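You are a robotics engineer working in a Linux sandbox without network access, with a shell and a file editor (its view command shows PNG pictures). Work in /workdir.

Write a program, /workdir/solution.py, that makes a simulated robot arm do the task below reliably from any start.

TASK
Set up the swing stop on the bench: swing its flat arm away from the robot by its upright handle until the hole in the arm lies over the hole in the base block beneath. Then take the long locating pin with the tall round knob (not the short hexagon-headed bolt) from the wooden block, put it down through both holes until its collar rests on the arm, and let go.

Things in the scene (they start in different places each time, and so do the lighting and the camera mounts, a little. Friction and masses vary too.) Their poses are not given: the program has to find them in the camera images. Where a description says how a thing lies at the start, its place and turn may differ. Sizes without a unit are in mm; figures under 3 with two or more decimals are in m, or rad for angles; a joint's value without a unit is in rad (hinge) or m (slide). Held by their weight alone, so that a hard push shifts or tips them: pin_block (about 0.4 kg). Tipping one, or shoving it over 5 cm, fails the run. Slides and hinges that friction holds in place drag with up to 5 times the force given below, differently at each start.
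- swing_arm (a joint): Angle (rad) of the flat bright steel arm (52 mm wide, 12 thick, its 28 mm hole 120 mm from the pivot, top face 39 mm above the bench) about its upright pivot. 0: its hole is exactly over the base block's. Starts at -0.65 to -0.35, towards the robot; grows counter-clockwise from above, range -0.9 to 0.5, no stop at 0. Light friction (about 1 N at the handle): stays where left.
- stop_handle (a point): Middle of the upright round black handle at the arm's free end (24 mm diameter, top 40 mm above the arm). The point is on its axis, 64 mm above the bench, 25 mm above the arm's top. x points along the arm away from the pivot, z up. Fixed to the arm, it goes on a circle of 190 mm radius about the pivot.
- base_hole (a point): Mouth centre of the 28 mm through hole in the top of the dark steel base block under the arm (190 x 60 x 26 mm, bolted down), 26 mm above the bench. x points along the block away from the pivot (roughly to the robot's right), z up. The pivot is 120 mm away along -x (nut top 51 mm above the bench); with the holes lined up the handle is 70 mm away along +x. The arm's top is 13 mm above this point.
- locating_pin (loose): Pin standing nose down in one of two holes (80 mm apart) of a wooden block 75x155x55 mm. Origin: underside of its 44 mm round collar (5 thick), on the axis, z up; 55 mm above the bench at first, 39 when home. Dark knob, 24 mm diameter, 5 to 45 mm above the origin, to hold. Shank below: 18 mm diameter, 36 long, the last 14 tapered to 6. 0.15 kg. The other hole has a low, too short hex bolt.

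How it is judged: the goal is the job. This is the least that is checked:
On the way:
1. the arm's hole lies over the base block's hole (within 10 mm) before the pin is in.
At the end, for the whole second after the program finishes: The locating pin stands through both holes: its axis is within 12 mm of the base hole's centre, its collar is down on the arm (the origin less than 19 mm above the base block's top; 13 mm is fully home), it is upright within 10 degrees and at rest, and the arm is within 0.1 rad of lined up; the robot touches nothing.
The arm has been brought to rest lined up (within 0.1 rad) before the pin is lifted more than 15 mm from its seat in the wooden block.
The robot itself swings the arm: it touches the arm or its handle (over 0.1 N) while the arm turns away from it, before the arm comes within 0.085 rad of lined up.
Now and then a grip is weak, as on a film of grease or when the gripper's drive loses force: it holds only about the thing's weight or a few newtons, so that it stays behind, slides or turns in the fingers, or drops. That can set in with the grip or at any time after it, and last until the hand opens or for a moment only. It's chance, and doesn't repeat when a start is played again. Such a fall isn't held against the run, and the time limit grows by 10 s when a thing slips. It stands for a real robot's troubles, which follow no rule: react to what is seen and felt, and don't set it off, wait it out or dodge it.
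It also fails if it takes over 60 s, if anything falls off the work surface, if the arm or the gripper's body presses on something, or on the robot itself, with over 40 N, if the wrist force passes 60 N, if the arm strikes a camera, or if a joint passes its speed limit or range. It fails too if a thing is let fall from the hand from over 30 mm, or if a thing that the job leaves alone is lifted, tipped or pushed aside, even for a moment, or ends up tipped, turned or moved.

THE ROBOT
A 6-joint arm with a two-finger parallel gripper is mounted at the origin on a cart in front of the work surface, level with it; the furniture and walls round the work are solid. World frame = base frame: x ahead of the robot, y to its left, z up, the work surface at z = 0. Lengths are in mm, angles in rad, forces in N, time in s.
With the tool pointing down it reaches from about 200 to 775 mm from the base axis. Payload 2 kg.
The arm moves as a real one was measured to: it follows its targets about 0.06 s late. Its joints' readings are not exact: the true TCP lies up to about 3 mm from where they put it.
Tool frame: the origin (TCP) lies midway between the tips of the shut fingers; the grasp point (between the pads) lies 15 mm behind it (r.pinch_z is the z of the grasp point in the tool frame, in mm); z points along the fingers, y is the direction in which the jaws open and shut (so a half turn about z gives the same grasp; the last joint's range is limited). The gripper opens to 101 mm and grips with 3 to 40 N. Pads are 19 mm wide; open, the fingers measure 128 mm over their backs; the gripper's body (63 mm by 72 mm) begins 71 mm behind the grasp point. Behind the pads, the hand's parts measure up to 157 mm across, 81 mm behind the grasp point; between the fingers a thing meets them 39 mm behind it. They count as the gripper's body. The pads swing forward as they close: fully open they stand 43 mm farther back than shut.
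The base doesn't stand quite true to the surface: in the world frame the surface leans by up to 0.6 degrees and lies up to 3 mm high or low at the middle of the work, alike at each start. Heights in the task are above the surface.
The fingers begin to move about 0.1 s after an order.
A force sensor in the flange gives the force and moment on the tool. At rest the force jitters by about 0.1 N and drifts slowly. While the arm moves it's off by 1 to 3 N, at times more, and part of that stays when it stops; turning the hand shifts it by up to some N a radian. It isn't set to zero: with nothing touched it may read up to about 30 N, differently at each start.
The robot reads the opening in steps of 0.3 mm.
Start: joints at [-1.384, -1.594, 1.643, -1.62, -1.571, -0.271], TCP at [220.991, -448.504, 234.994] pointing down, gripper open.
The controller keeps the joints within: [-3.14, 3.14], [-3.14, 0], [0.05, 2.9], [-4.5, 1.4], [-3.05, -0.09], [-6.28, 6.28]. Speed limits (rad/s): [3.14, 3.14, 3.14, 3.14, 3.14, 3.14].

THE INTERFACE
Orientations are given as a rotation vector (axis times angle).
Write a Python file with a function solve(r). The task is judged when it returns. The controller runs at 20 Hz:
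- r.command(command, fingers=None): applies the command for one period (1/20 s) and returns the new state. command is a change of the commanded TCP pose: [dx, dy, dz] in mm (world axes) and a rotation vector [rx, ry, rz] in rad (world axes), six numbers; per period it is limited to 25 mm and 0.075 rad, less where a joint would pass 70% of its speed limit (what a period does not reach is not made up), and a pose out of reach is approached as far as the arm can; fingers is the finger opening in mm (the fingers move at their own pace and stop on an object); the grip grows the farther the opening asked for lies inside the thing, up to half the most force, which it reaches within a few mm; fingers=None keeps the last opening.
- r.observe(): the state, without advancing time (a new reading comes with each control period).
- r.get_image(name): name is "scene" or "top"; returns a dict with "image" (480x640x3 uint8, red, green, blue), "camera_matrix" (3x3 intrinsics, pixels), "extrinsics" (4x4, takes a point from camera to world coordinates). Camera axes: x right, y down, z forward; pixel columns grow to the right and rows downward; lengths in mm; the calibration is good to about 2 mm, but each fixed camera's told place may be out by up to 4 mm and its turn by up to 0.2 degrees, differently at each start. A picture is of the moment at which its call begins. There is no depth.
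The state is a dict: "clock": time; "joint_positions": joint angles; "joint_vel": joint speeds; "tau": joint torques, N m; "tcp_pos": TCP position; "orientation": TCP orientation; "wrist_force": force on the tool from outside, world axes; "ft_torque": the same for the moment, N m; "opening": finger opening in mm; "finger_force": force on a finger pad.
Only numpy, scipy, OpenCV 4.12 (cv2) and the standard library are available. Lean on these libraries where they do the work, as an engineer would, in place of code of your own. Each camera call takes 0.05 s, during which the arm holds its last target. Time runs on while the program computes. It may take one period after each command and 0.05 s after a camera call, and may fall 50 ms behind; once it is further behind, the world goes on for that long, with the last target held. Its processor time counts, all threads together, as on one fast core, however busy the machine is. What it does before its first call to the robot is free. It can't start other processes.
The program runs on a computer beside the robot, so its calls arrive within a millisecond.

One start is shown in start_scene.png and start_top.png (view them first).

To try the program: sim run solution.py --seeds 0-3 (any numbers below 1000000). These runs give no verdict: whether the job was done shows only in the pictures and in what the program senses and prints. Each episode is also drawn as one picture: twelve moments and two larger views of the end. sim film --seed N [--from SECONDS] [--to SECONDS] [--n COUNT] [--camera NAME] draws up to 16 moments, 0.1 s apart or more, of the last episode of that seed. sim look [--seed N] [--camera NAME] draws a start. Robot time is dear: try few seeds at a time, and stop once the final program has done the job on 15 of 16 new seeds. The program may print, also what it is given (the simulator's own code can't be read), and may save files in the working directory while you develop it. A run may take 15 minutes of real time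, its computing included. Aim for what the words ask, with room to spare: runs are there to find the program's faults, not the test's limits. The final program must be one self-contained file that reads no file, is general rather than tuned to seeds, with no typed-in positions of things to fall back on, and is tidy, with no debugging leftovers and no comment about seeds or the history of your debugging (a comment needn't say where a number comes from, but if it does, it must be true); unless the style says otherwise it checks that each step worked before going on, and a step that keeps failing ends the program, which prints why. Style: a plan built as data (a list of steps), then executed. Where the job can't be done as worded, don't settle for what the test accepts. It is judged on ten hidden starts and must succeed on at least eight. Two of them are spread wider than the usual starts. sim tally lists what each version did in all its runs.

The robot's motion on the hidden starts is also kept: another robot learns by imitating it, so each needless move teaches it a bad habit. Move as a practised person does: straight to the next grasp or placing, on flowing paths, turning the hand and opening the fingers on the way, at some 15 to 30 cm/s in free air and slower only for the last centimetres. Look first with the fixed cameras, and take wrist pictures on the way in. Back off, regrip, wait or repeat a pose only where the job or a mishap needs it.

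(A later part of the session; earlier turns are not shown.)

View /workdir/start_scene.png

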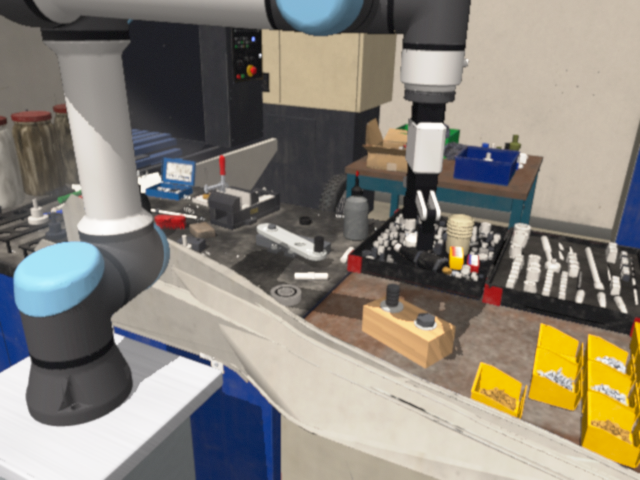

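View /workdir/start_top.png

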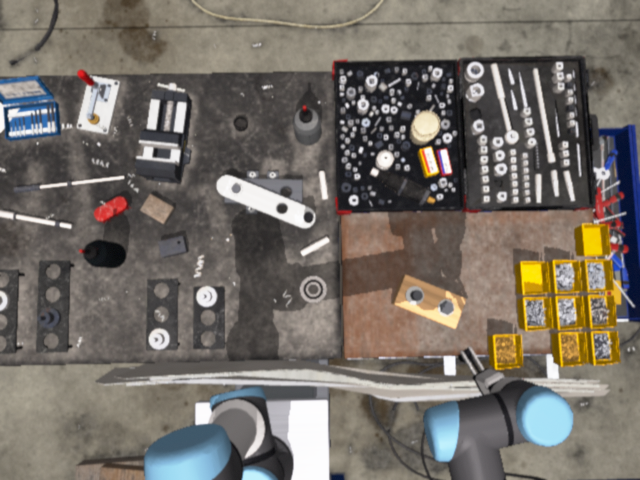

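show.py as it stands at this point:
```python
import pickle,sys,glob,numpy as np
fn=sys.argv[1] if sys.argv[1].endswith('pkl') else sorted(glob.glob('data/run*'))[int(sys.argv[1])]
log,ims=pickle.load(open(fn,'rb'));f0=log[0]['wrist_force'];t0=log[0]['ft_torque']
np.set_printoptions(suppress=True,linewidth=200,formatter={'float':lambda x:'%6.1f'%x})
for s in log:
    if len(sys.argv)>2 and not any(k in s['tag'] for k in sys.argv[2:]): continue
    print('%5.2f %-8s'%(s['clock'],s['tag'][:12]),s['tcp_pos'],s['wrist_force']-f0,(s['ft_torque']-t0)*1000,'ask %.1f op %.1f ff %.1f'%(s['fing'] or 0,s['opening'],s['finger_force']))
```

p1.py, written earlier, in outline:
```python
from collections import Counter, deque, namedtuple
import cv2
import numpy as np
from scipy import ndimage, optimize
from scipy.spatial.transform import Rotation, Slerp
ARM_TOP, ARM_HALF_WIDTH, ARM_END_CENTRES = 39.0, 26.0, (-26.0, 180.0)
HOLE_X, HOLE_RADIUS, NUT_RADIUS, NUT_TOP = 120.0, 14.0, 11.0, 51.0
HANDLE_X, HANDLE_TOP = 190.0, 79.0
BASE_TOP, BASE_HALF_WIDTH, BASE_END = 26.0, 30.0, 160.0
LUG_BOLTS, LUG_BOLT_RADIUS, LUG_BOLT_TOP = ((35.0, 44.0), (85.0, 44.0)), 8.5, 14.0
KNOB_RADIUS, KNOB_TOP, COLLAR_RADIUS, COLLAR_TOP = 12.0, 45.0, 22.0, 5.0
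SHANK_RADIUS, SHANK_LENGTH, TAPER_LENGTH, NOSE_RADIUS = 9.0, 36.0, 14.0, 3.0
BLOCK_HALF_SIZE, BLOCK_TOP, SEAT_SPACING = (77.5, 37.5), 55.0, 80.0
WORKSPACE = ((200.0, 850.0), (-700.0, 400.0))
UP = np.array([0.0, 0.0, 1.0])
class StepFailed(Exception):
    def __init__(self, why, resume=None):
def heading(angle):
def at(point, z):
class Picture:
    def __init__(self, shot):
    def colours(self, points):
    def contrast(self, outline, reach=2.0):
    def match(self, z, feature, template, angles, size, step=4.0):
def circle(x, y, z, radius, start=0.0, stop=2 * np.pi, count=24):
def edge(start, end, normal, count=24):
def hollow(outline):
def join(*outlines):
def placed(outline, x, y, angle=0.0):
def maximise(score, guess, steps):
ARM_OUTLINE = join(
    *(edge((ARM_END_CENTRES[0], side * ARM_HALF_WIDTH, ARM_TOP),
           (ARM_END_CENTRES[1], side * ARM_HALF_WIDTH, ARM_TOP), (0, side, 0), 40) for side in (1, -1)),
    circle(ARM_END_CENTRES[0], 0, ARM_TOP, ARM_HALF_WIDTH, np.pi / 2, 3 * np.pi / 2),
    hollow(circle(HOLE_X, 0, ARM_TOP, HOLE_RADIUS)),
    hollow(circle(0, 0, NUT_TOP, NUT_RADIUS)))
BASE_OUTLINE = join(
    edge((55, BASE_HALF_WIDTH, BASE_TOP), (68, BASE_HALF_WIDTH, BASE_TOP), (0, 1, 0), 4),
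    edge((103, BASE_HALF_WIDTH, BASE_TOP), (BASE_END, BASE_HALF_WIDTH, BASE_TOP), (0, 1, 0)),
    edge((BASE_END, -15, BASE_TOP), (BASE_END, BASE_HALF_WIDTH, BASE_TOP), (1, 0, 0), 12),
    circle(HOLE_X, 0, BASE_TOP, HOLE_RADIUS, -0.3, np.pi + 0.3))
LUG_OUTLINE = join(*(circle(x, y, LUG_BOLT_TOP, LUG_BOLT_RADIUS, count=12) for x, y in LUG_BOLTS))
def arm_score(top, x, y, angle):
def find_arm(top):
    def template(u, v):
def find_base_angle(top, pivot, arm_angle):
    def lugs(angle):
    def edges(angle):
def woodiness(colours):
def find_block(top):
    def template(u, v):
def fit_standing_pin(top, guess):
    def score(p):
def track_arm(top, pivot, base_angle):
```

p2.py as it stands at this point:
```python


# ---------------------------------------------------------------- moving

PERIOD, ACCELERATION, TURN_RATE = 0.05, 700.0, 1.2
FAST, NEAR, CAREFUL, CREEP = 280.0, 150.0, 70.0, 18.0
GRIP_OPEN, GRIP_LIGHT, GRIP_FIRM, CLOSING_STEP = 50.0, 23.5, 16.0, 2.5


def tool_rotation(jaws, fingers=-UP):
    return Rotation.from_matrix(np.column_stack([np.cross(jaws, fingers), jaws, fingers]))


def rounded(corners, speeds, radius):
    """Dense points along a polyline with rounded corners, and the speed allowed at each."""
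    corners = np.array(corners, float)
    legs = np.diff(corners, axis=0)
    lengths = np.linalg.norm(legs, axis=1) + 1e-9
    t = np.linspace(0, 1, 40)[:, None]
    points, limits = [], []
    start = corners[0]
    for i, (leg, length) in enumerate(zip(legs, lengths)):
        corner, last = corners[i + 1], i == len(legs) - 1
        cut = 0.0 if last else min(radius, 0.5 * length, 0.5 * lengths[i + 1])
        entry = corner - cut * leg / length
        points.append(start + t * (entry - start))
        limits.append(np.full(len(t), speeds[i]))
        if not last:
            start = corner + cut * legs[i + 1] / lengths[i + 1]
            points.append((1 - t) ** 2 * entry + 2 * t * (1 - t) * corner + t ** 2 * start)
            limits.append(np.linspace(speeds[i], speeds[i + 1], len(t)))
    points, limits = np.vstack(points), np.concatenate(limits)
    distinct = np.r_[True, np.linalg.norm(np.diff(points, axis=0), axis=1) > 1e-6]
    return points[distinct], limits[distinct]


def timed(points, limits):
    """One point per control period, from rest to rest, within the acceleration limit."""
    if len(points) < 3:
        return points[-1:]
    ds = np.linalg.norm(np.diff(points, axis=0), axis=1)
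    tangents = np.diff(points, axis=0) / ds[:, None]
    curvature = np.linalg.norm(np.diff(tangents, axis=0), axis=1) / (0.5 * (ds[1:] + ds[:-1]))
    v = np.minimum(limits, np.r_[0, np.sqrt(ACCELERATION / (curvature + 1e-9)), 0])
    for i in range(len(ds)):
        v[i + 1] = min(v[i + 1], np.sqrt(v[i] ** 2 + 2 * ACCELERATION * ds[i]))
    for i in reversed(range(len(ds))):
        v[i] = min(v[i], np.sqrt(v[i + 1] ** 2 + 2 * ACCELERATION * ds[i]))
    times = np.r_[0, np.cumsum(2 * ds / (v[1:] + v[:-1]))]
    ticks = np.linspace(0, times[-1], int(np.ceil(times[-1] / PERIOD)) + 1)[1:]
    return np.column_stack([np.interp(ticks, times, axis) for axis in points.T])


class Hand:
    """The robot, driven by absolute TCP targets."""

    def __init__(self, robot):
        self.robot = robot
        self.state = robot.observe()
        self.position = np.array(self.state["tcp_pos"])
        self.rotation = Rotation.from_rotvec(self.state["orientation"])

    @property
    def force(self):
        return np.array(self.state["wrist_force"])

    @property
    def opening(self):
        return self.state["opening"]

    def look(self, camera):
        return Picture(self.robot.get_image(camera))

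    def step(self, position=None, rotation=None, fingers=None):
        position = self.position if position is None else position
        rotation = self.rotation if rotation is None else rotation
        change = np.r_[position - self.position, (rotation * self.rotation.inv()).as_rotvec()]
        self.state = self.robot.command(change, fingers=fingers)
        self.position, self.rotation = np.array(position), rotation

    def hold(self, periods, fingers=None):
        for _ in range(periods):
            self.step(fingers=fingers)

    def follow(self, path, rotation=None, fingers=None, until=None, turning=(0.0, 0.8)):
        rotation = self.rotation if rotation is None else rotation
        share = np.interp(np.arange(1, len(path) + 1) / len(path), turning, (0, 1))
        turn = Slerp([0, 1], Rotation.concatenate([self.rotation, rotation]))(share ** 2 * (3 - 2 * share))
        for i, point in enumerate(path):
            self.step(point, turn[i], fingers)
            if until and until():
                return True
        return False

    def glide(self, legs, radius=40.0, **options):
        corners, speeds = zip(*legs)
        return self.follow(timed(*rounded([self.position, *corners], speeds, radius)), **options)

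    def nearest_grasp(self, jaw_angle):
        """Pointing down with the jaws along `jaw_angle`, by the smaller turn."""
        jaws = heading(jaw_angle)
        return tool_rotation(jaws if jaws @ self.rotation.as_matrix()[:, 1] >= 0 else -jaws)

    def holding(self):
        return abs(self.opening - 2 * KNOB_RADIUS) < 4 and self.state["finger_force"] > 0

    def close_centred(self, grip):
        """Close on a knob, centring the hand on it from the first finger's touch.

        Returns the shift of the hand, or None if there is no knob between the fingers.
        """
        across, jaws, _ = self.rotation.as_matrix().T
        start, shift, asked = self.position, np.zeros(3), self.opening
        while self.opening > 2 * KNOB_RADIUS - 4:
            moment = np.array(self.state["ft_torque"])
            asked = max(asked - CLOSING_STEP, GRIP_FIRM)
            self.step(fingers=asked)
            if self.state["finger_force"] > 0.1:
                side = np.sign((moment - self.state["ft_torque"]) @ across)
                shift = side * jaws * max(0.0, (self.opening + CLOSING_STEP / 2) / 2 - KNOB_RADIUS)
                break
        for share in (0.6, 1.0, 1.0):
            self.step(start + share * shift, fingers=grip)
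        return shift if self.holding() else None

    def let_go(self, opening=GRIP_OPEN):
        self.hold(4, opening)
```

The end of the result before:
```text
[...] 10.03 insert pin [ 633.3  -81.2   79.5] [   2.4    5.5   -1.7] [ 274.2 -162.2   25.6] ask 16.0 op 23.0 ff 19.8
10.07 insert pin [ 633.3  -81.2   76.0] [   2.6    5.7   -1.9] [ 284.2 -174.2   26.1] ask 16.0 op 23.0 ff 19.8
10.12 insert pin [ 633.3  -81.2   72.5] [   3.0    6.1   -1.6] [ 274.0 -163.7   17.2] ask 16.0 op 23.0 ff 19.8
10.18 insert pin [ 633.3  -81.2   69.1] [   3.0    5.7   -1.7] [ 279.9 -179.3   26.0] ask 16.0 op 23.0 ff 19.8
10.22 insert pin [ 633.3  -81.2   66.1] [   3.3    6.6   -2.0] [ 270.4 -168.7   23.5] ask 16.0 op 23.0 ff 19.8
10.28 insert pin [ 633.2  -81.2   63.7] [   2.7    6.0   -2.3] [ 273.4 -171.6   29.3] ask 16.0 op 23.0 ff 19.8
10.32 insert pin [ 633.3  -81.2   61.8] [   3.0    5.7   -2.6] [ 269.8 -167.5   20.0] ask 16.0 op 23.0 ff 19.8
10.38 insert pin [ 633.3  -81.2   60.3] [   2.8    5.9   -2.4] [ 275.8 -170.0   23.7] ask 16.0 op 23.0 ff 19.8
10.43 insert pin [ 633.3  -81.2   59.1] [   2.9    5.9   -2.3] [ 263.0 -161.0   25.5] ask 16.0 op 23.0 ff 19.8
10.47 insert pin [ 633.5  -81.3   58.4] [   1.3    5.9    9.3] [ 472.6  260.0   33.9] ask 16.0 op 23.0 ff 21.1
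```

```bash
cd /workdir; python3 show.py data/run_1799223600339.pkl carry; for f in data/run_17992236*.pkl data/run_179922359*; do python3 show.py $f "grip pin" | tail -6 | cut -c40-; echo; done
```

```text
 7.33 carry pin [ 431.9 -241.5   68.3] [   3.7    6.0   -2.1] [ 269.1 -170.6   28.9] ask 16.0 op 23.0 ff 17.9
 7.38 carry pin [ 431.7 -241.2   69.1] [   3.1    5.9   -3.0] [ 294.7 -150.0   31.4] ask 16.0 op 23.0 ff 17.9
 7.42 carry pin [ 431.6 -241.2   71.3] [   3.0    6.2   -3.4] [ 283.1 -139.9   30.0] ask 16.0 op 23.0 ff 17.9
 7.47 carry pin [ 431.6 -241.1   75.2] [   3.0    6.2   -3.1] [ 266.0 -144.2    8.5] ask 16.0 op 23.0 ff 17.9
 7.53 carry pin [ 431.6 -241.1   81.0] [   3.3    5.7   -3.1] [ 269.0 -144.2   16.6] ask 16.0 op 23.0 ff 17.9
 7.58 carry pin [ 431.6 -241.1   88.5] [   2.7    5.9   -2.8] [ 275.9 -145.2   18.1] ask 16.0 op 23.0 ff 17.9
 7.62 carry pin [ 431.6 -241.2   97.7] [   3.3    6.3   -3.0] [ 263.8 -148.5   21.4] ask 16.0 op 23.0 ff 17.9
 7.67 carry pin [ 431.7 -241.2  108.6] [   3.8    6.8   -2.6] [ 271.5 -131.8   35.2] ask 16.0 op 23.0 ff 17.9
 7.72 carry pin [ 431.8 -241.3  120.6] [   3.6    5.9   -1.7] [ 278.0 -156.4   27.8] ask 16.0 op 23.0 ff 17.9
 7.78 carry pin [ 432.0 -241.4  132.0] [   3.3    4.4   -1.4] [ 222.5 -108.0   24.9] ask 16.0 op 23.0 ff 17.9
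 7.83 carry pin [ 432.7 -240.9  141.8] [   3.0    5.0   -1.4] [ 197.9  -70.6   29.7] ask 16.0 op 23.0 ff 17.9
 7.88 carry pin [ 434.3 -239.7  149.8] [   3.9    5.7   -1.2] [ 186.8  -66.1   25.3] ask 16.0 op 23.0 ff 17.9
 7.92 carry pin [ 436.8 -237.7  155.9] [   2.6    6.5   -1.8] [ 201.8  -60.9   35.0] ask 16.0 op 23.0 ff 17.9
 7.97 carry pin [ 440.3 -234.9  160.7] [   2.1    5.9   -2.6] [ 183.5  -52.3   26.8] ask 16.0 op 23.0 ff 17.9
 8.03 carry pin [ 444.7 -231.3  164.2] [   2.2    5.5   -1.3] [ 170.7  -39.9   30.0] ask 16.0 op 23.0 ff 17.9
 8.07 carry pin [ 450.4 -226.8  166.7] [   2.0    4.4   -2.2] [ 152.9  -26.4   22.0] ask 16.0 op 23.0 ff 17.9
 8.12 carry pin [ 457.6 -221.2  167.9] [   2.4    4.5   -1.9] [ 157.7  -23.6   18.9] ask 16.0 op 23.0 ff 17.9
 8.18 carry pin [ 466.0 -214.4  168.1] [   1.9    3.9   -2.0] [ 170.9  -27.9   28.4] ask 16.0 op 23.0 ff 17.9
 8.22 carry pin [ 475.7 -206.7  168.0] [   3.1    5.2   -1.9] [ 211.8  -63.5   28.4] ask 16.0 op 23.0 ff 17.9
 8.28 carry pin [ 486.3 -198.2  168.0] [   2.9    6.4   -2.1] [ 252.1 -138.9   27.8] ask 16.0 op 23.0 ff 17.9
 8.32 carry pin [ 497.0 -189.6  167.9] [   3.0    6.6   -2.3] [ 269.1 -145.2   21.4] ask 16.0 op 23.0 ff 17.9
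 8.38 carry pin [ 507.8 -181.0  167.9] [   1.6    6.3   -2.4] [ 267.1 -164.4   27.4] ask 16.0 op 23.0 ff 17.9
 8.43 carry pin [ 518.6 -172.5  167.9] [   1.1    5.9   -2.4] [ 282.4 -161.1   30.6] ask 16.0 op 23.0 ff 17.9
 8.47 carry pin [ 529.4 -163.9  167.9] [   2.2    6.3   -1.9] [ 267.5 -148.2   18.2] ask 16.0 op 23.0 ff 17.9
 8.53 carry pin [ 540.2 -155.3  167.9] [   1.0    5.1   -3.0] [ 264.4 -137.4   23.0] ask 16.0 op 23.0 ff 17.9
 8.57 carry pin [ 551.0 -146.7  167.9] [   1.3    5.3   -3.1] [ 271.5 -145.0   22.3] ask 16.0 op 23.0 ff 17.9
 8.62 carry pin [ 561.8 -138.2  167.9] [   2.4    4.9   -2.6] [ 257.0 -154.9   26.0] ask 16.0 op 23.0 ff 17.9
 8.68 carry pin [ 572.5 -129.6  167.9] [   3.5    5.4   -2.3] [ 276.1 -159.0   19.1] ask 16.0 op 23.0 ff 17.9
 8.72 carry pin [ 583.3 -121.1  167.9] [   3.1    6.4   -2.2] [ 293.8 -179.2   22.0] ask 16.0 op 23.0 ff 17.9
 8.78 carry pin [ 593.6 -112.8  167.9] [   4.2    6.6   -1.8] [ 357.3 -254.9   21.7] ask 16.0 op 23.0 ff 17.9
 8.82 carry pin [ 603.0 -105.4  167.8] [   3.7    6.8   -2.4] [ 358.4 -276.2   19.2] ask 16.0 op 23.0 ff 17.9
 8.88 carry pin [ 611.0  -98.9  167.7] [   3.7    6.3   -1.8] [ 387.3 -295.2   19.9] ask 16.0 op 23.0 ff 17.9
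 8.93 carry pin [ 617.8  -93.6  167.2] [   3.7    7.1   -1.2] [ 381.9 -294.3   20.6] ask 16.0 op 23.0 ff 17.9
 8.97 carry pin [ 623.2  -89.4  165.7] [   4.5    6.5   -1.7] [ 384.5 -287.2   27.8] ask 16.0 op 23.0 ff 17.9
 9.03 carry pin [ 627.2  -86.2  162.9] [   3.4    6.5   -1.6] [ 357.5 -262.4   24.7] ask 16.0 op 23.0 ff 17.9
 9.07 carry pin [ 630.2  -83.8  158.9] [   3.4    5.9   -0.6] [ 334.1 -256.4   26.6] ask 16.0 op 23.0 ff 17.9
 9.12 carry pin [ 632.2  -82.2  153.4] [   3.5    5.7   -0.1] [ 361.3 -270.4   25.2] ask 16.0 op 23.0 ff 17.9
 9.18 carry pin [ 633.3  -81.4  146.7] [   2.9    6.5   -0.8] [ 350.4 -251.4   28.9] ask 16.0 op 23.0 ff 17.9
 9.22 carry pin [ 633.5  -81.2  139.2] [   4.2    5.3   -1.7] [ 299.1 -201.8   27.8] ask 16.0 op 23.0 ff 17.9
 9.28 carry pin [ 633.4  -81.1  132.0] [   3.8    5.1   -2.0] [ 259.4 -154.7   27.2] ask 16.0 op 23.0 ff 16.2
 9.32 carry pin [ 633.2  -81.1  125.8] [   3.1    6.0   -2.1] [ 268.9 -171.0   23.3] ask 16.0 op 23.0 ff 19.8
 9.38 carry pin [ 633.1  -81.1  121.4] [   3.2    6.1   -2.5] [ 266.8 -161.6   26.3] ask 16.0 op 23.0 ff 19.8
 9.43 carry pin [ 633.1  -81.1  118.7] [   3.1    6.4   -2.6] [ 281.9 -155.7   26.2] ask 16.0 op 23.0 ff 19.8
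  -1.8    0.8   -0.1] [ -57.0   58.9   10.4] ask 27.5 op 32.7 ff 0.0
  -1.9    0.8   -0.4] [ -64.2   58.2   -3.4] ask 25.0 op 30.0 ff 0.0
  -2.2    0.5   -0.0] [-177.8   54.1    0.6] ask 22.5 op 27.6 ff 0.2
  -1.8    1.1   -0.3] [  27.3   48.3   -1.0] ask 16.0 op 25.1 ff 0.0
  -1.8    1.3    0.4] [ 229.9   41.6    0.3] ask 16.0 op 23.3 ff 12.8
  -1.7    1.7    1.5] [ 176.2   15.4    2.6] ask 16.0 op 23.0 ff 17.9

   3.0    5.8   -0.2] [ 264.5 -155.1   22.7] ask 22.5 op 27.6 ff 0.0
   3.1    5.7    0.1] [ 259.5 -159.7   27.4] ask 20.0 op 25.1 ff 0.0
   3.2    5.7    1.8] [ 304.7 -133.3   32.9] ask 17.5 op 23.3 ff 12.7
   3.1    5.7    2.2] [ 218.6 -128.7   32.0] ask 16.0 op 23.0 ff 17.9
   3.2    5.0    1.9] [  67.9 -166.0   23.8] ask 16.0 op 23.0 ff 17.8
   3.1    5.1    2.1] [  90.1 -163.5   24.3] ask 16.0 op 23.0 ff 17.8

   1.7   -4.9   -0.5] [ -10.3 -213.0  483.2] ask 22.5 op 27.6 ff 0.0
   1.7   -4.9   -0.4] [ -25.6 -233.5  494.6] ask 20.0 op 25.1 ff 0.1
   1.8   -4.9    0.8] [  -6.0 -192.1  489.7] ask 17.5 op 23.3 ff 13.0
   1.6   -5.3    1.1] [ -77.1 -207.9  490.4] ask 16.0 op 23.0 ff 17.8
   1.8   -5.3    0.8] [-165.9 -244.3  476.1] ask 16.0 op 23.0 ff 17.8
   2.1   -5.4    0.9] [-165.6 -240.3  486.8] ask 16.0 op 23.0 ff 17.8

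  -1.2   -0.8   -0.1] [  43.0 -108.7  443.2] ask 22.5 op 27.6 ff 0.0
  -1.5   -1.0   -0.4] [  64.0 -101.8  447.6] ask 20.0 op 25.1 ff 0.0
  -1.4   -0.9    1.4] [  11.0  -44.5  441.3] ask 17.5 op 23.3 ff 14.5
  -1.3   -0.3    2.0] [ 199.3   -4.5  444.7] ask 16.0 op 23.3 ff 17.6
  -1.3    0.1    2.3] [ 302.4  -58.3  442.6] ask 16.0 op 23.3 ff 17.6
  -1.2    0.2    2.2] [ 283.5 -102.8  442.6] ask 16.0 op 23.3 ff 17.6

  -1.3   -2.0    0.2] [  52.7  -68.2  187.7] ask 22.5 op 27.6 ff 0.0
  -1.1   -1.8    0.1] [  60.0  -54.9  188.8] ask 20.0 op 25.1 ff 0.0
  -1.1   -1.8    2.1] [  94.9   -1.0  192.6] ask 17.5 op 23.3 ff 13.7
  -1.5   -2.1    2.1] [ -15.9  -11.0  192.3] ask 16.0 op 23.3 ff 17.7
  -1.2   -2.7    2.2] [-139.5  -74.7  185.3] ask 16.0 op 23.3 ff 17.6
  -1.1   -2.3    2.0] [-121.1  -73.1  184.7] ask 16.0 op 23.3 ff 17.6

   0.7    8.8    0.1] [ -17.6 -207.5  126.9] ask 22.5 op 27.6 ff 0.0
   0.8    8.9   -0.1] [ -18.6 -208.5  115.9] ask 20.0 op 25.1 ff 0.0
   0.4    9.0    1.2] [  20.1 -154.0  125.9] ask 17.5 op 23.3 ff 14.8
   0.6    8.8    1.7] [ -25.1 -191.6  123.4] ask 16.0 op 23.3 ff 17.6
   1.1    8.5    1.8] [-177.8 -266.4  121.0] ask 16.0 op 23.3 ff 17.5
   0.9    8.4    1.7] [-166.4 -261.8  112.7] ask 16.0 op 23.3 ff 17.5

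   0.1   -0.9   -0.6] [ 125.4  -76.7   -8.3] ask 22.5 op 27.6 ff 0.0
   0.2   -1.1   -0.6] [ 128.1  -86.1  -15.6] ask 20.0 op 25.1 ff 0.0
   0.3   -0.7    0.9] [ 226.5  -21.2   -8.7] ask 17.5 op 23.3 ff 13.1
  -0.1   -1.0    1.3] [  57.5  -74.4   -5.8] ask 16.0 op 23.0 ff 17.9
   0.4   -1.6    1.0] [ -19.0 -125.6  -15.0] ask 16.0 op 23.0 ff 17.8
   0.4   -1.5    0.9] [ -11.6 -114.2  -10.4] ask 16.0 op 23.0 ff 17.8

  -5.4    2.4   -0.3] [  87.0 -154.6   96.5] ask 35.0 op 40.0 ff 0.0
  -5.3    2.2    0.0] [  56.5 -184.8   99.6] ask 32.5 op 37.6 ff 0.0
  -5.4    1.9    0.4] [ -78.1 -186.5   97.5] ask 30.0 op 35.1 ff 0.2
  -6.0    4.3    0.0] [ 339.7 -105.1   97.8] ask 16.0 op 32.7 ff 0.0
  -5.4    2.5   -0.7] [  72.8 -162.8   96.0] ask 16.0 op 30.0 ff 0.0
  -5.0    7.5    0.9] [1398.9 -163.8   96.7] ask 16.0 op 25.1 ff 1.0
```

```bash
cd /workdir; python3 - <<'E'
s=open('p2.py').read()
s=s.replace('''        for share in (0.6, 1.0, 1.0):
            self.step(start + share * shift, fingers=grip)
''','''        for share in (0.6, 1.0, 1.0):
            self.step(start + share * shift, fingers=grip)
        for _ in range(6):
            if self.opening > 2 * KNOB_RADIUS:
                self.step()
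''')
open('p2.py','w').write(s)
E
cat > drop.py <<'E'

def solve(r):
    job=Job(r); hand=job.hand; home=hand.position,hand.rotation
    job.survey(); hand.look('scene'); job.go_to_pin(); hand.close_centred(GRIP_FIRM); job.arm_angle=job.base_angle
    seat=hand.position; frac=np.random.default_rng().uniform(0.03,0.9); L=np.linalg.norm((job.hole(0)-seat)[:2])
    def until():
        if np.linalg.norm((hand.position-seat)[:2])>frac*L-25 and hand.position[2]>130: hand.step(hand.position,fingers=26.); return True
    path=timed(*rounded([seat,at(seat,CARRY_Z),job.hole(CARRY_Z),job.hole(120)],[FAST,FAST,NEAR],35.))
    f=None
    for p in path:
        if np.linalg.norm((p-seat)[:2])>frac*L-25 and p[2]>130: f=26.
        hand.step(p,fingers=f)
        if f and not hand.holding(): break
    print(frac,hand.position)
    hand.glide([(home[0],FAST)],rotation=home[1],fingers=50)
E
cat p1.py p2.py p3.py drop.py wrap.py > dev.py; sim run dev.py --seeds 20-27 | grep -v drawn | grep -v peaks
cat > dv.py <<'E'
import pickle,sys,glob,numpy as np,cv2
o=[]
for fn in sorted(glob.glob('data/run*'))[-int(sys.argv[1]):]:
    log,ims=pickle.load(open(fn,'rb'))
    for d in ims[-2:]:
        im=d['image'][:,:,::-1]; im=im[140:340,190:490] if d['name']=='top' else im[170:370,210:510]
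        im=cv2.resize(im,None,fx=1.6,fy=1.6,interpolation=cv2.INTER_CUBIC);cv2.putText(im,fn[-10:-4],(5,20),0,.7,(0,255,0),2);o.append(im)
while len(o)%4:o.append(o[0]*0)
cv2.imwrite('z1.png',np.vstack([np.hstack(o[i:i+4]) for i in range(0,len(o),4)]))
E
python3 dv.py 8
```

View /workdir/z1.png

```text
seed 20: ran (6.58 s, 0.08 s of it while the program computed)
  printed:
    0.24524354942966467 [ 449.59442289 -254.07829084  168.        ]
    data/run_1799223709320.pkl
seed 21: ran (8.58 s, 0.08 s of it while the program computed)
  printed:
    0.8555302517773253 [643.46451564 -82.45403083 168.        ]
    data/run_1799223711570.pkl
seed 22: ran (6.92 s, 0.07 s of it while the program computed)
  printed:
    0.20842140053122804 [ 504.30185777 -234.44820223  168.        ]
    data/run_1799223711536.pkl
seed 23: ran (8.12 s, 0.07 s of it while the program computed)
  printed:
    0.7752742038482848 [558.99942883 -94.6422754  168.        ]
    data/run_1799223712316.pkl
seed 24: ran (7.27 s, 0.07 s of it while the program computed)
  printed:
    0.5830964394144369 [ 552.76168155 -176.22451778  168.        ]
    data/run_1799223723163.pkl
seed 25: ran (7.22 s, 0.07 s of it while the program computed)
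  printed:
    0.29138014272556023 [ 533.89345062 -209.24061788  168.        ]
    data/run_1799223724765.pkl
seed 26: ran (8.07 s, 0.07 s of it while the program computed)
  printed:
    0.8772542406260847 [ 615.06100957 -113.96625238  168.        ]
    data/run_1799223727442.pkl
seed 27: ran (7.27 s, 0.07 s of it while the program computed)
  printed:
    0.4580588967722842 [ 524.45433105 -231.64895135  168.        ]
    data/run_1799223736246.pkl
8 run
```

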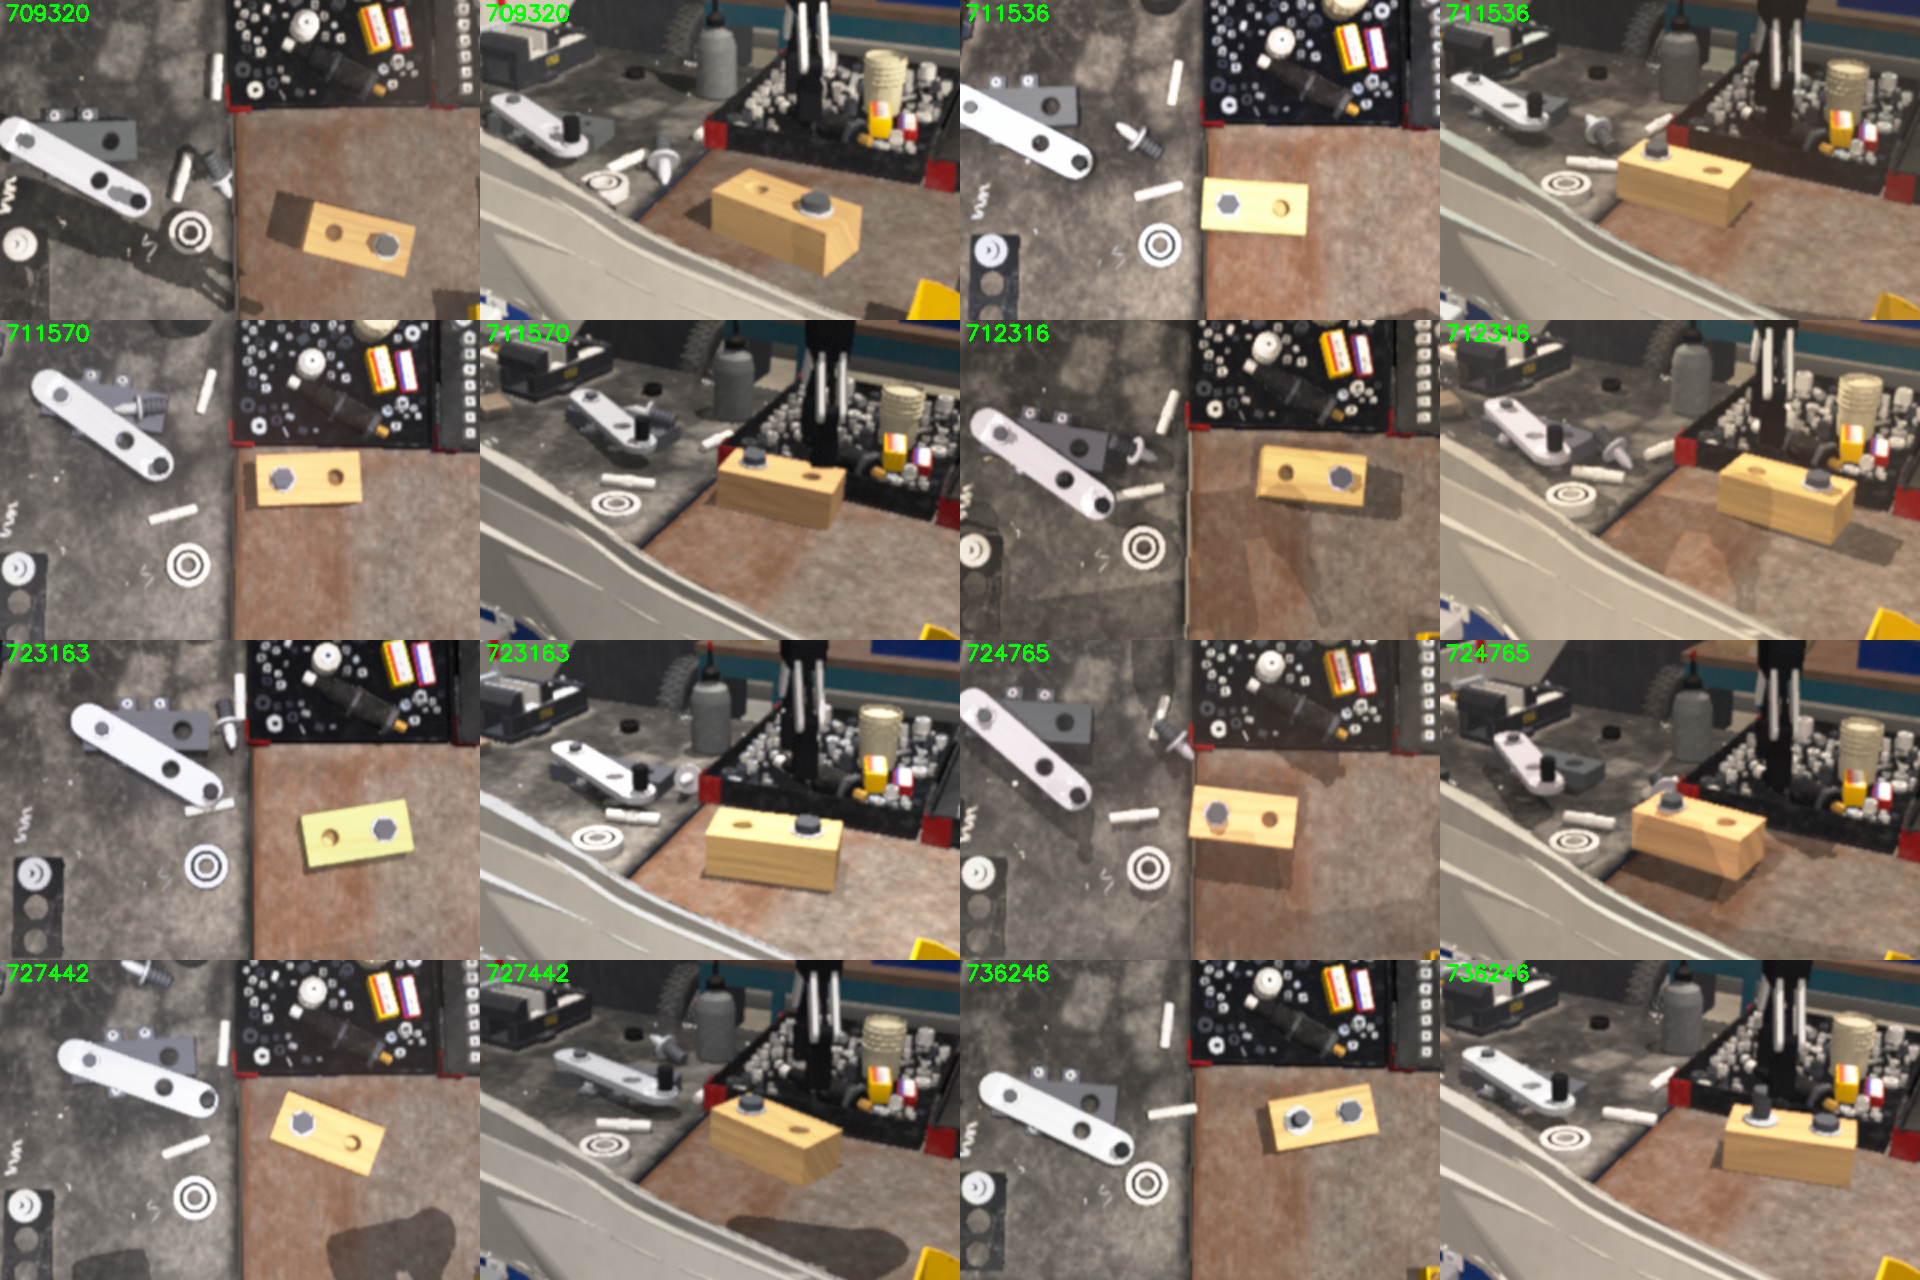

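```bash
cd /workdir; python3 show.py data/run_1799223736246.pkl | awk '$1>2.2 && $1<4.6'; cat > dz.py <<'E'
from p1 import *
import pickle,glob
o=[]
fs=sorted(glob.glob('data/run*'))[-8:-1]
for fn in fs:
    log,ims=pickle.load(open(fn,'rb'))
    a,b=Picture(ims[0]),Picture(ims[-2])
    X,Y=np.meshgrid(np.arange(850,380,-1.),np.arange(150,-300,-1.),indexing='ij');P=np.stack([X,Y,X*0+20],-1)
    A,B=a.colours(P),b.colours(P)
    o+= [B[:,:,::-1],np.clip(abs(A-B)*3,0,255)]
o+=[o[0]*0]*2
cv2.imwrite('z1.png',np.vstack([np.hstack(o[i:i+4]) for i in range(0,len(o),4)]))
E
python3 dz.py
```

View /workdir/z1.png

```text
 2.23          [ 515.0 -357.8   67.7] [   0.2    2.7   -0.2] [ 144.1 -122.7   11.7] ask 45.0 op 50.0 ff 0.0
 2.27          [ 515.0 -357.8   67.9] [   0.1    2.9    0.0] [ 137.7 -125.9   14.5] ask 42.5 op 47.6 ff 0.0
 2.33          [ 515.0 -357.9   67.9] [   0.1    3.0    0.1] [ 147.4 -109.5   15.1] ask 40.0 op 45.1 ff 0.0
 2.38          [ 515.1 -357.9   68.0] [   0.1    2.9   -0.0] [ 150.3 -115.3    9.1] ask 37.5 op 42.7 ff 0.0
 2.42          [ 515.1 -357.9   68.0] [  -0.2    2.9   -0.2] [ 151.8 -111.0   13.3] ask 35.0 op 40.0 ff 0.0
 2.48          [ 515.1 -357.9   68.0] [   0.2    3.0   -0.1] [ 143.7 -108.7   13.7] ask 32.5 op 37.6 ff 0.0
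 2.52          [ 515.1 -357.9   68.0] [   0.2    3.0   -0.1] [ 139.1 -114.9   14.7] ask 30.0 op 35.1 ff 0.0
 2.58          [ 515.1 -357.9   68.0] [   0.1    2.9   -0.1] [ 144.0 -100.9   10.4] ask 27.5 op 32.7 ff 0.0
 2.62          [ 515.1 -357.9   68.0] [  -0.1    2.8   -0.0] [ 140.4 -111.6   15.8] ask 25.0 op 30.0 ff 0.0
 2.67          [ 515.1 -357.9   68.0] [   0.1    3.0   -0.2] [ 151.9 -116.0   17.0] ask 22.5 op 27.6 ff 0.0
 2.73          [ 515.1 -357.9   68.0] [   0.3    2.9    0.2] [ 126.0  -95.0   14.1] ask 20.0 op 25.1 ff 0.0
 2.77          [ 515.1 -358.0   68.2] [   0.1    2.8    1.1] [ 179.4  -72.1   17.1] ask 17.5 op 23.3 ff 14.7
 2.83          [ 515.1 -357.9   68.2] [  -0.0    2.5    1.7] [ 113.0  -68.7   20.7] ask 16.0 op 23.3 ff 17.8
 2.88          [ 515.1 -357.9   68.2] [   0.3    2.4    1.6] [ -10.4 -104.1   12.5] ask 16.0 op 23.3 ff 17.7
 2.92          [ 515.1 -357.8   68.2] [   0.4    2.4    1.4] [  32.9 -143.5   18.2] ask 16.0 op 23.3 ff 17.7
 2.98          [ 515.0 -357.6   68.2] [   0.5    2.6   -1.3] [ 149.1 -160.8    5.9] ask 16.0 op 23.9 ff 5.7
 3.02          [ 515.0 -357.5   69.1] [   0.8    2.6   -1.2] [ 159.3 -126.0   12.1] ask 16.0 op 23.6 ff 3.6
 3.08          [ 514.9 -357.4   71.3] [   0.8    2.7   -2.5] [ 123.6 -114.2   18.1] ask 16.0 op 23.6 ff 4.2
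 3.12          [ 514.9 -357.4   75.3] [   1.1    2.1   -2.1] [ 114.9 -104.5   19.8] ask 16.0 op 23.6 ff 3.7
 3.17          [ 514.9 -357.4   81.1] [   0.4    3.0   -1.4] [ 119.5 -106.3   12.9] ask 16.0 op 23.6 ff 4.0
 3.23          [ 514.9 -357.4   88.7] [   1.2    2.6   -2.1] [ 101.0 -111.3   20.9] ask 16.0 op 23.3 ff 4.0
 3.27          [ 514.9 -357.4   97.9] [   0.3    3.3   -2.4] [ 119.6 -109.9   23.4] ask 16.0 op 22.1 ff 0.8
 3.33          [ 514.9 -357.5  108.9] [   0.8    2.7   -2.1] [ 150.7 -113.1   18.0] ask 16.0 op 16.4 ff 0.0
 3.38          [ 515.0 -357.6  120.9] [   1.1    3.7   -0.8] [ 156.9 -125.6   16.2] ask 16.0 op 16.1 ff 0.0
 3.42          [ 515.2 -357.6  132.4] [   0.5    3.0   -1.0] [  90.9 -133.9    1.5] ask 16.0 op 16.1 ff 0.0
 3.48          [ 515.3 -356.8  142.3] [   0.4    2.3    0.3] [  58.0 -110.0   17.6] ask 16.0 op 16.1 ff 0.0
 3.52          [ 515.4 -354.8  150.1] [   0.1    1.1    0.1] [  40.8 -101.9   15.3] ask 16.0 op 16.1 ff 0.0
 3.58          [ 515.7 -351.5  156.2] [   0.5    2.2   -0.5] [  55.2 -107.6   13.3] ask 16.0 op 16.1 ff 0.0
 3.62          [ 516.0 -347.1  161.0] [  -0.0    1.4   -0.9] [  40.4 -112.2   16.7] ask 16.0 op 16.1 ff 0.0
 3.67          [ 516.4 -341.2  164.5] [   0.2    1.5    0.4] [  12.4 -107.3   18.5] ask 16.0 op 16.1 ff 0.0
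 3.73          [ 516.9 -333.9  166.8] [   0.0    0.6    0.2] [  -8.1 -110.9   13.8] ask 16.0 op 16.1 ff 0.0
 3.77          [ 517.6 -324.8  167.9] [   0.4    1.0    0.8] [   2.3 -114.1    9.8] ask 16.0 op 16.1 ff 0.0
 3.83          [ 518.4 -313.8  168.1] [   1.3    0.4   -0.3] [  13.2 -112.3   22.7] ask 16.0 op 16.1 ff 0.0
 3.88          [ 519.3 -301.2  168.0] [  -0.1    2.8   -0.9] [  45.1 -129.5   10.9] ask 16.0 op 16.1 ff 0.0
 3.92          [ 520.3 -287.7  168.0] [  -0.4    2.9   -0.3] [ 113.7 -126.3    9.4] ask 16.0 op 16.1 ff 0.0
 3.98          [ 521.3 -273.8  168.0] [   0.2    1.9   -1.3] [ 142.5 -123.7   15.0] ask 16.0 op 16.1 ff 0.0
 4.03          [ 522.4 -260.0  168.0] [   0.9    2.6   -0.7] [ 137.0 -124.7   13.4] ask 16.0 op 16.1 ff 0.0
 4.08          [ 523.4 -246.2  168.0] [  -0.7    2.6   -0.0] [ 127.4 -115.4   17.4] ask 26.0 op 16.1 ff 0.0
 4.12          [ 523.9 -234.7  168.1] [   1.8    8.8   -0.2] [1091.4 -324.5   23.0] ask 50.0 op 16.1 ff 0.0
 4.17          [ 522.4 -232.7  168.7] [   1.0    3.5    0.1] [ 338.3 -165.5   13.3] ask 50.0 op 20.9 ff 0.0
 4.22          [ 520.2 -234.2  169.2] [   0.1    3.8   -0.1] [ 175.6 -116.2   24.4] ask 50.0 op 27.3 ff 0.0
 4.28          [ 517.6 -236.3  169.6] [   0.2    3.1    0.1] [ 213.7 -223.0   18.1] ask 50.0 op 33.6 ff 0.0
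 4.33          [ 513.5 -239.3  170.4] [   0.7    4.0    0.3] [ 224.7 -237.2   14.3] ask 50.0 op 40.0 ff 0.0
 4.38          [ 507.9 -243.3  171.6] [   1.5    4.6   -0.5] [ 230.0 -252.5   21.6] ask 50.0 op 46.4 ff 0.0
 4.42          [ 500.7 -248.5  173.2] [   1.6    4.1   -1.0] [ 221.0 -246.8   13.6] ask 50.0 op 50.0 ff 0.0
 4.47          [ 492.2 -254.6  175.0] [   1.8    3.3   -1.4] [ 200.7 -224.9   13.3] ask 50.0 op 50.0 ff 0.0
 4.53          [ 482.4 -261.7  177.2] [   0.8    3.1    0.5] [ 187.4 -202.4   13.6] ask 50.0 op 50.0 ff 0.0
 4.58          [ 471.7 -269.3  179.6] [   0.5    3.6    1.3] [ 144.2 -157.9   25.0] ask 50.0 op 50.0 ff 0.0
[ WARN:0@0.400] global loadsave.cpp:1063 imwrite_ Unsupported depth image for selected encoder is fallbacked to CV_8U.
```

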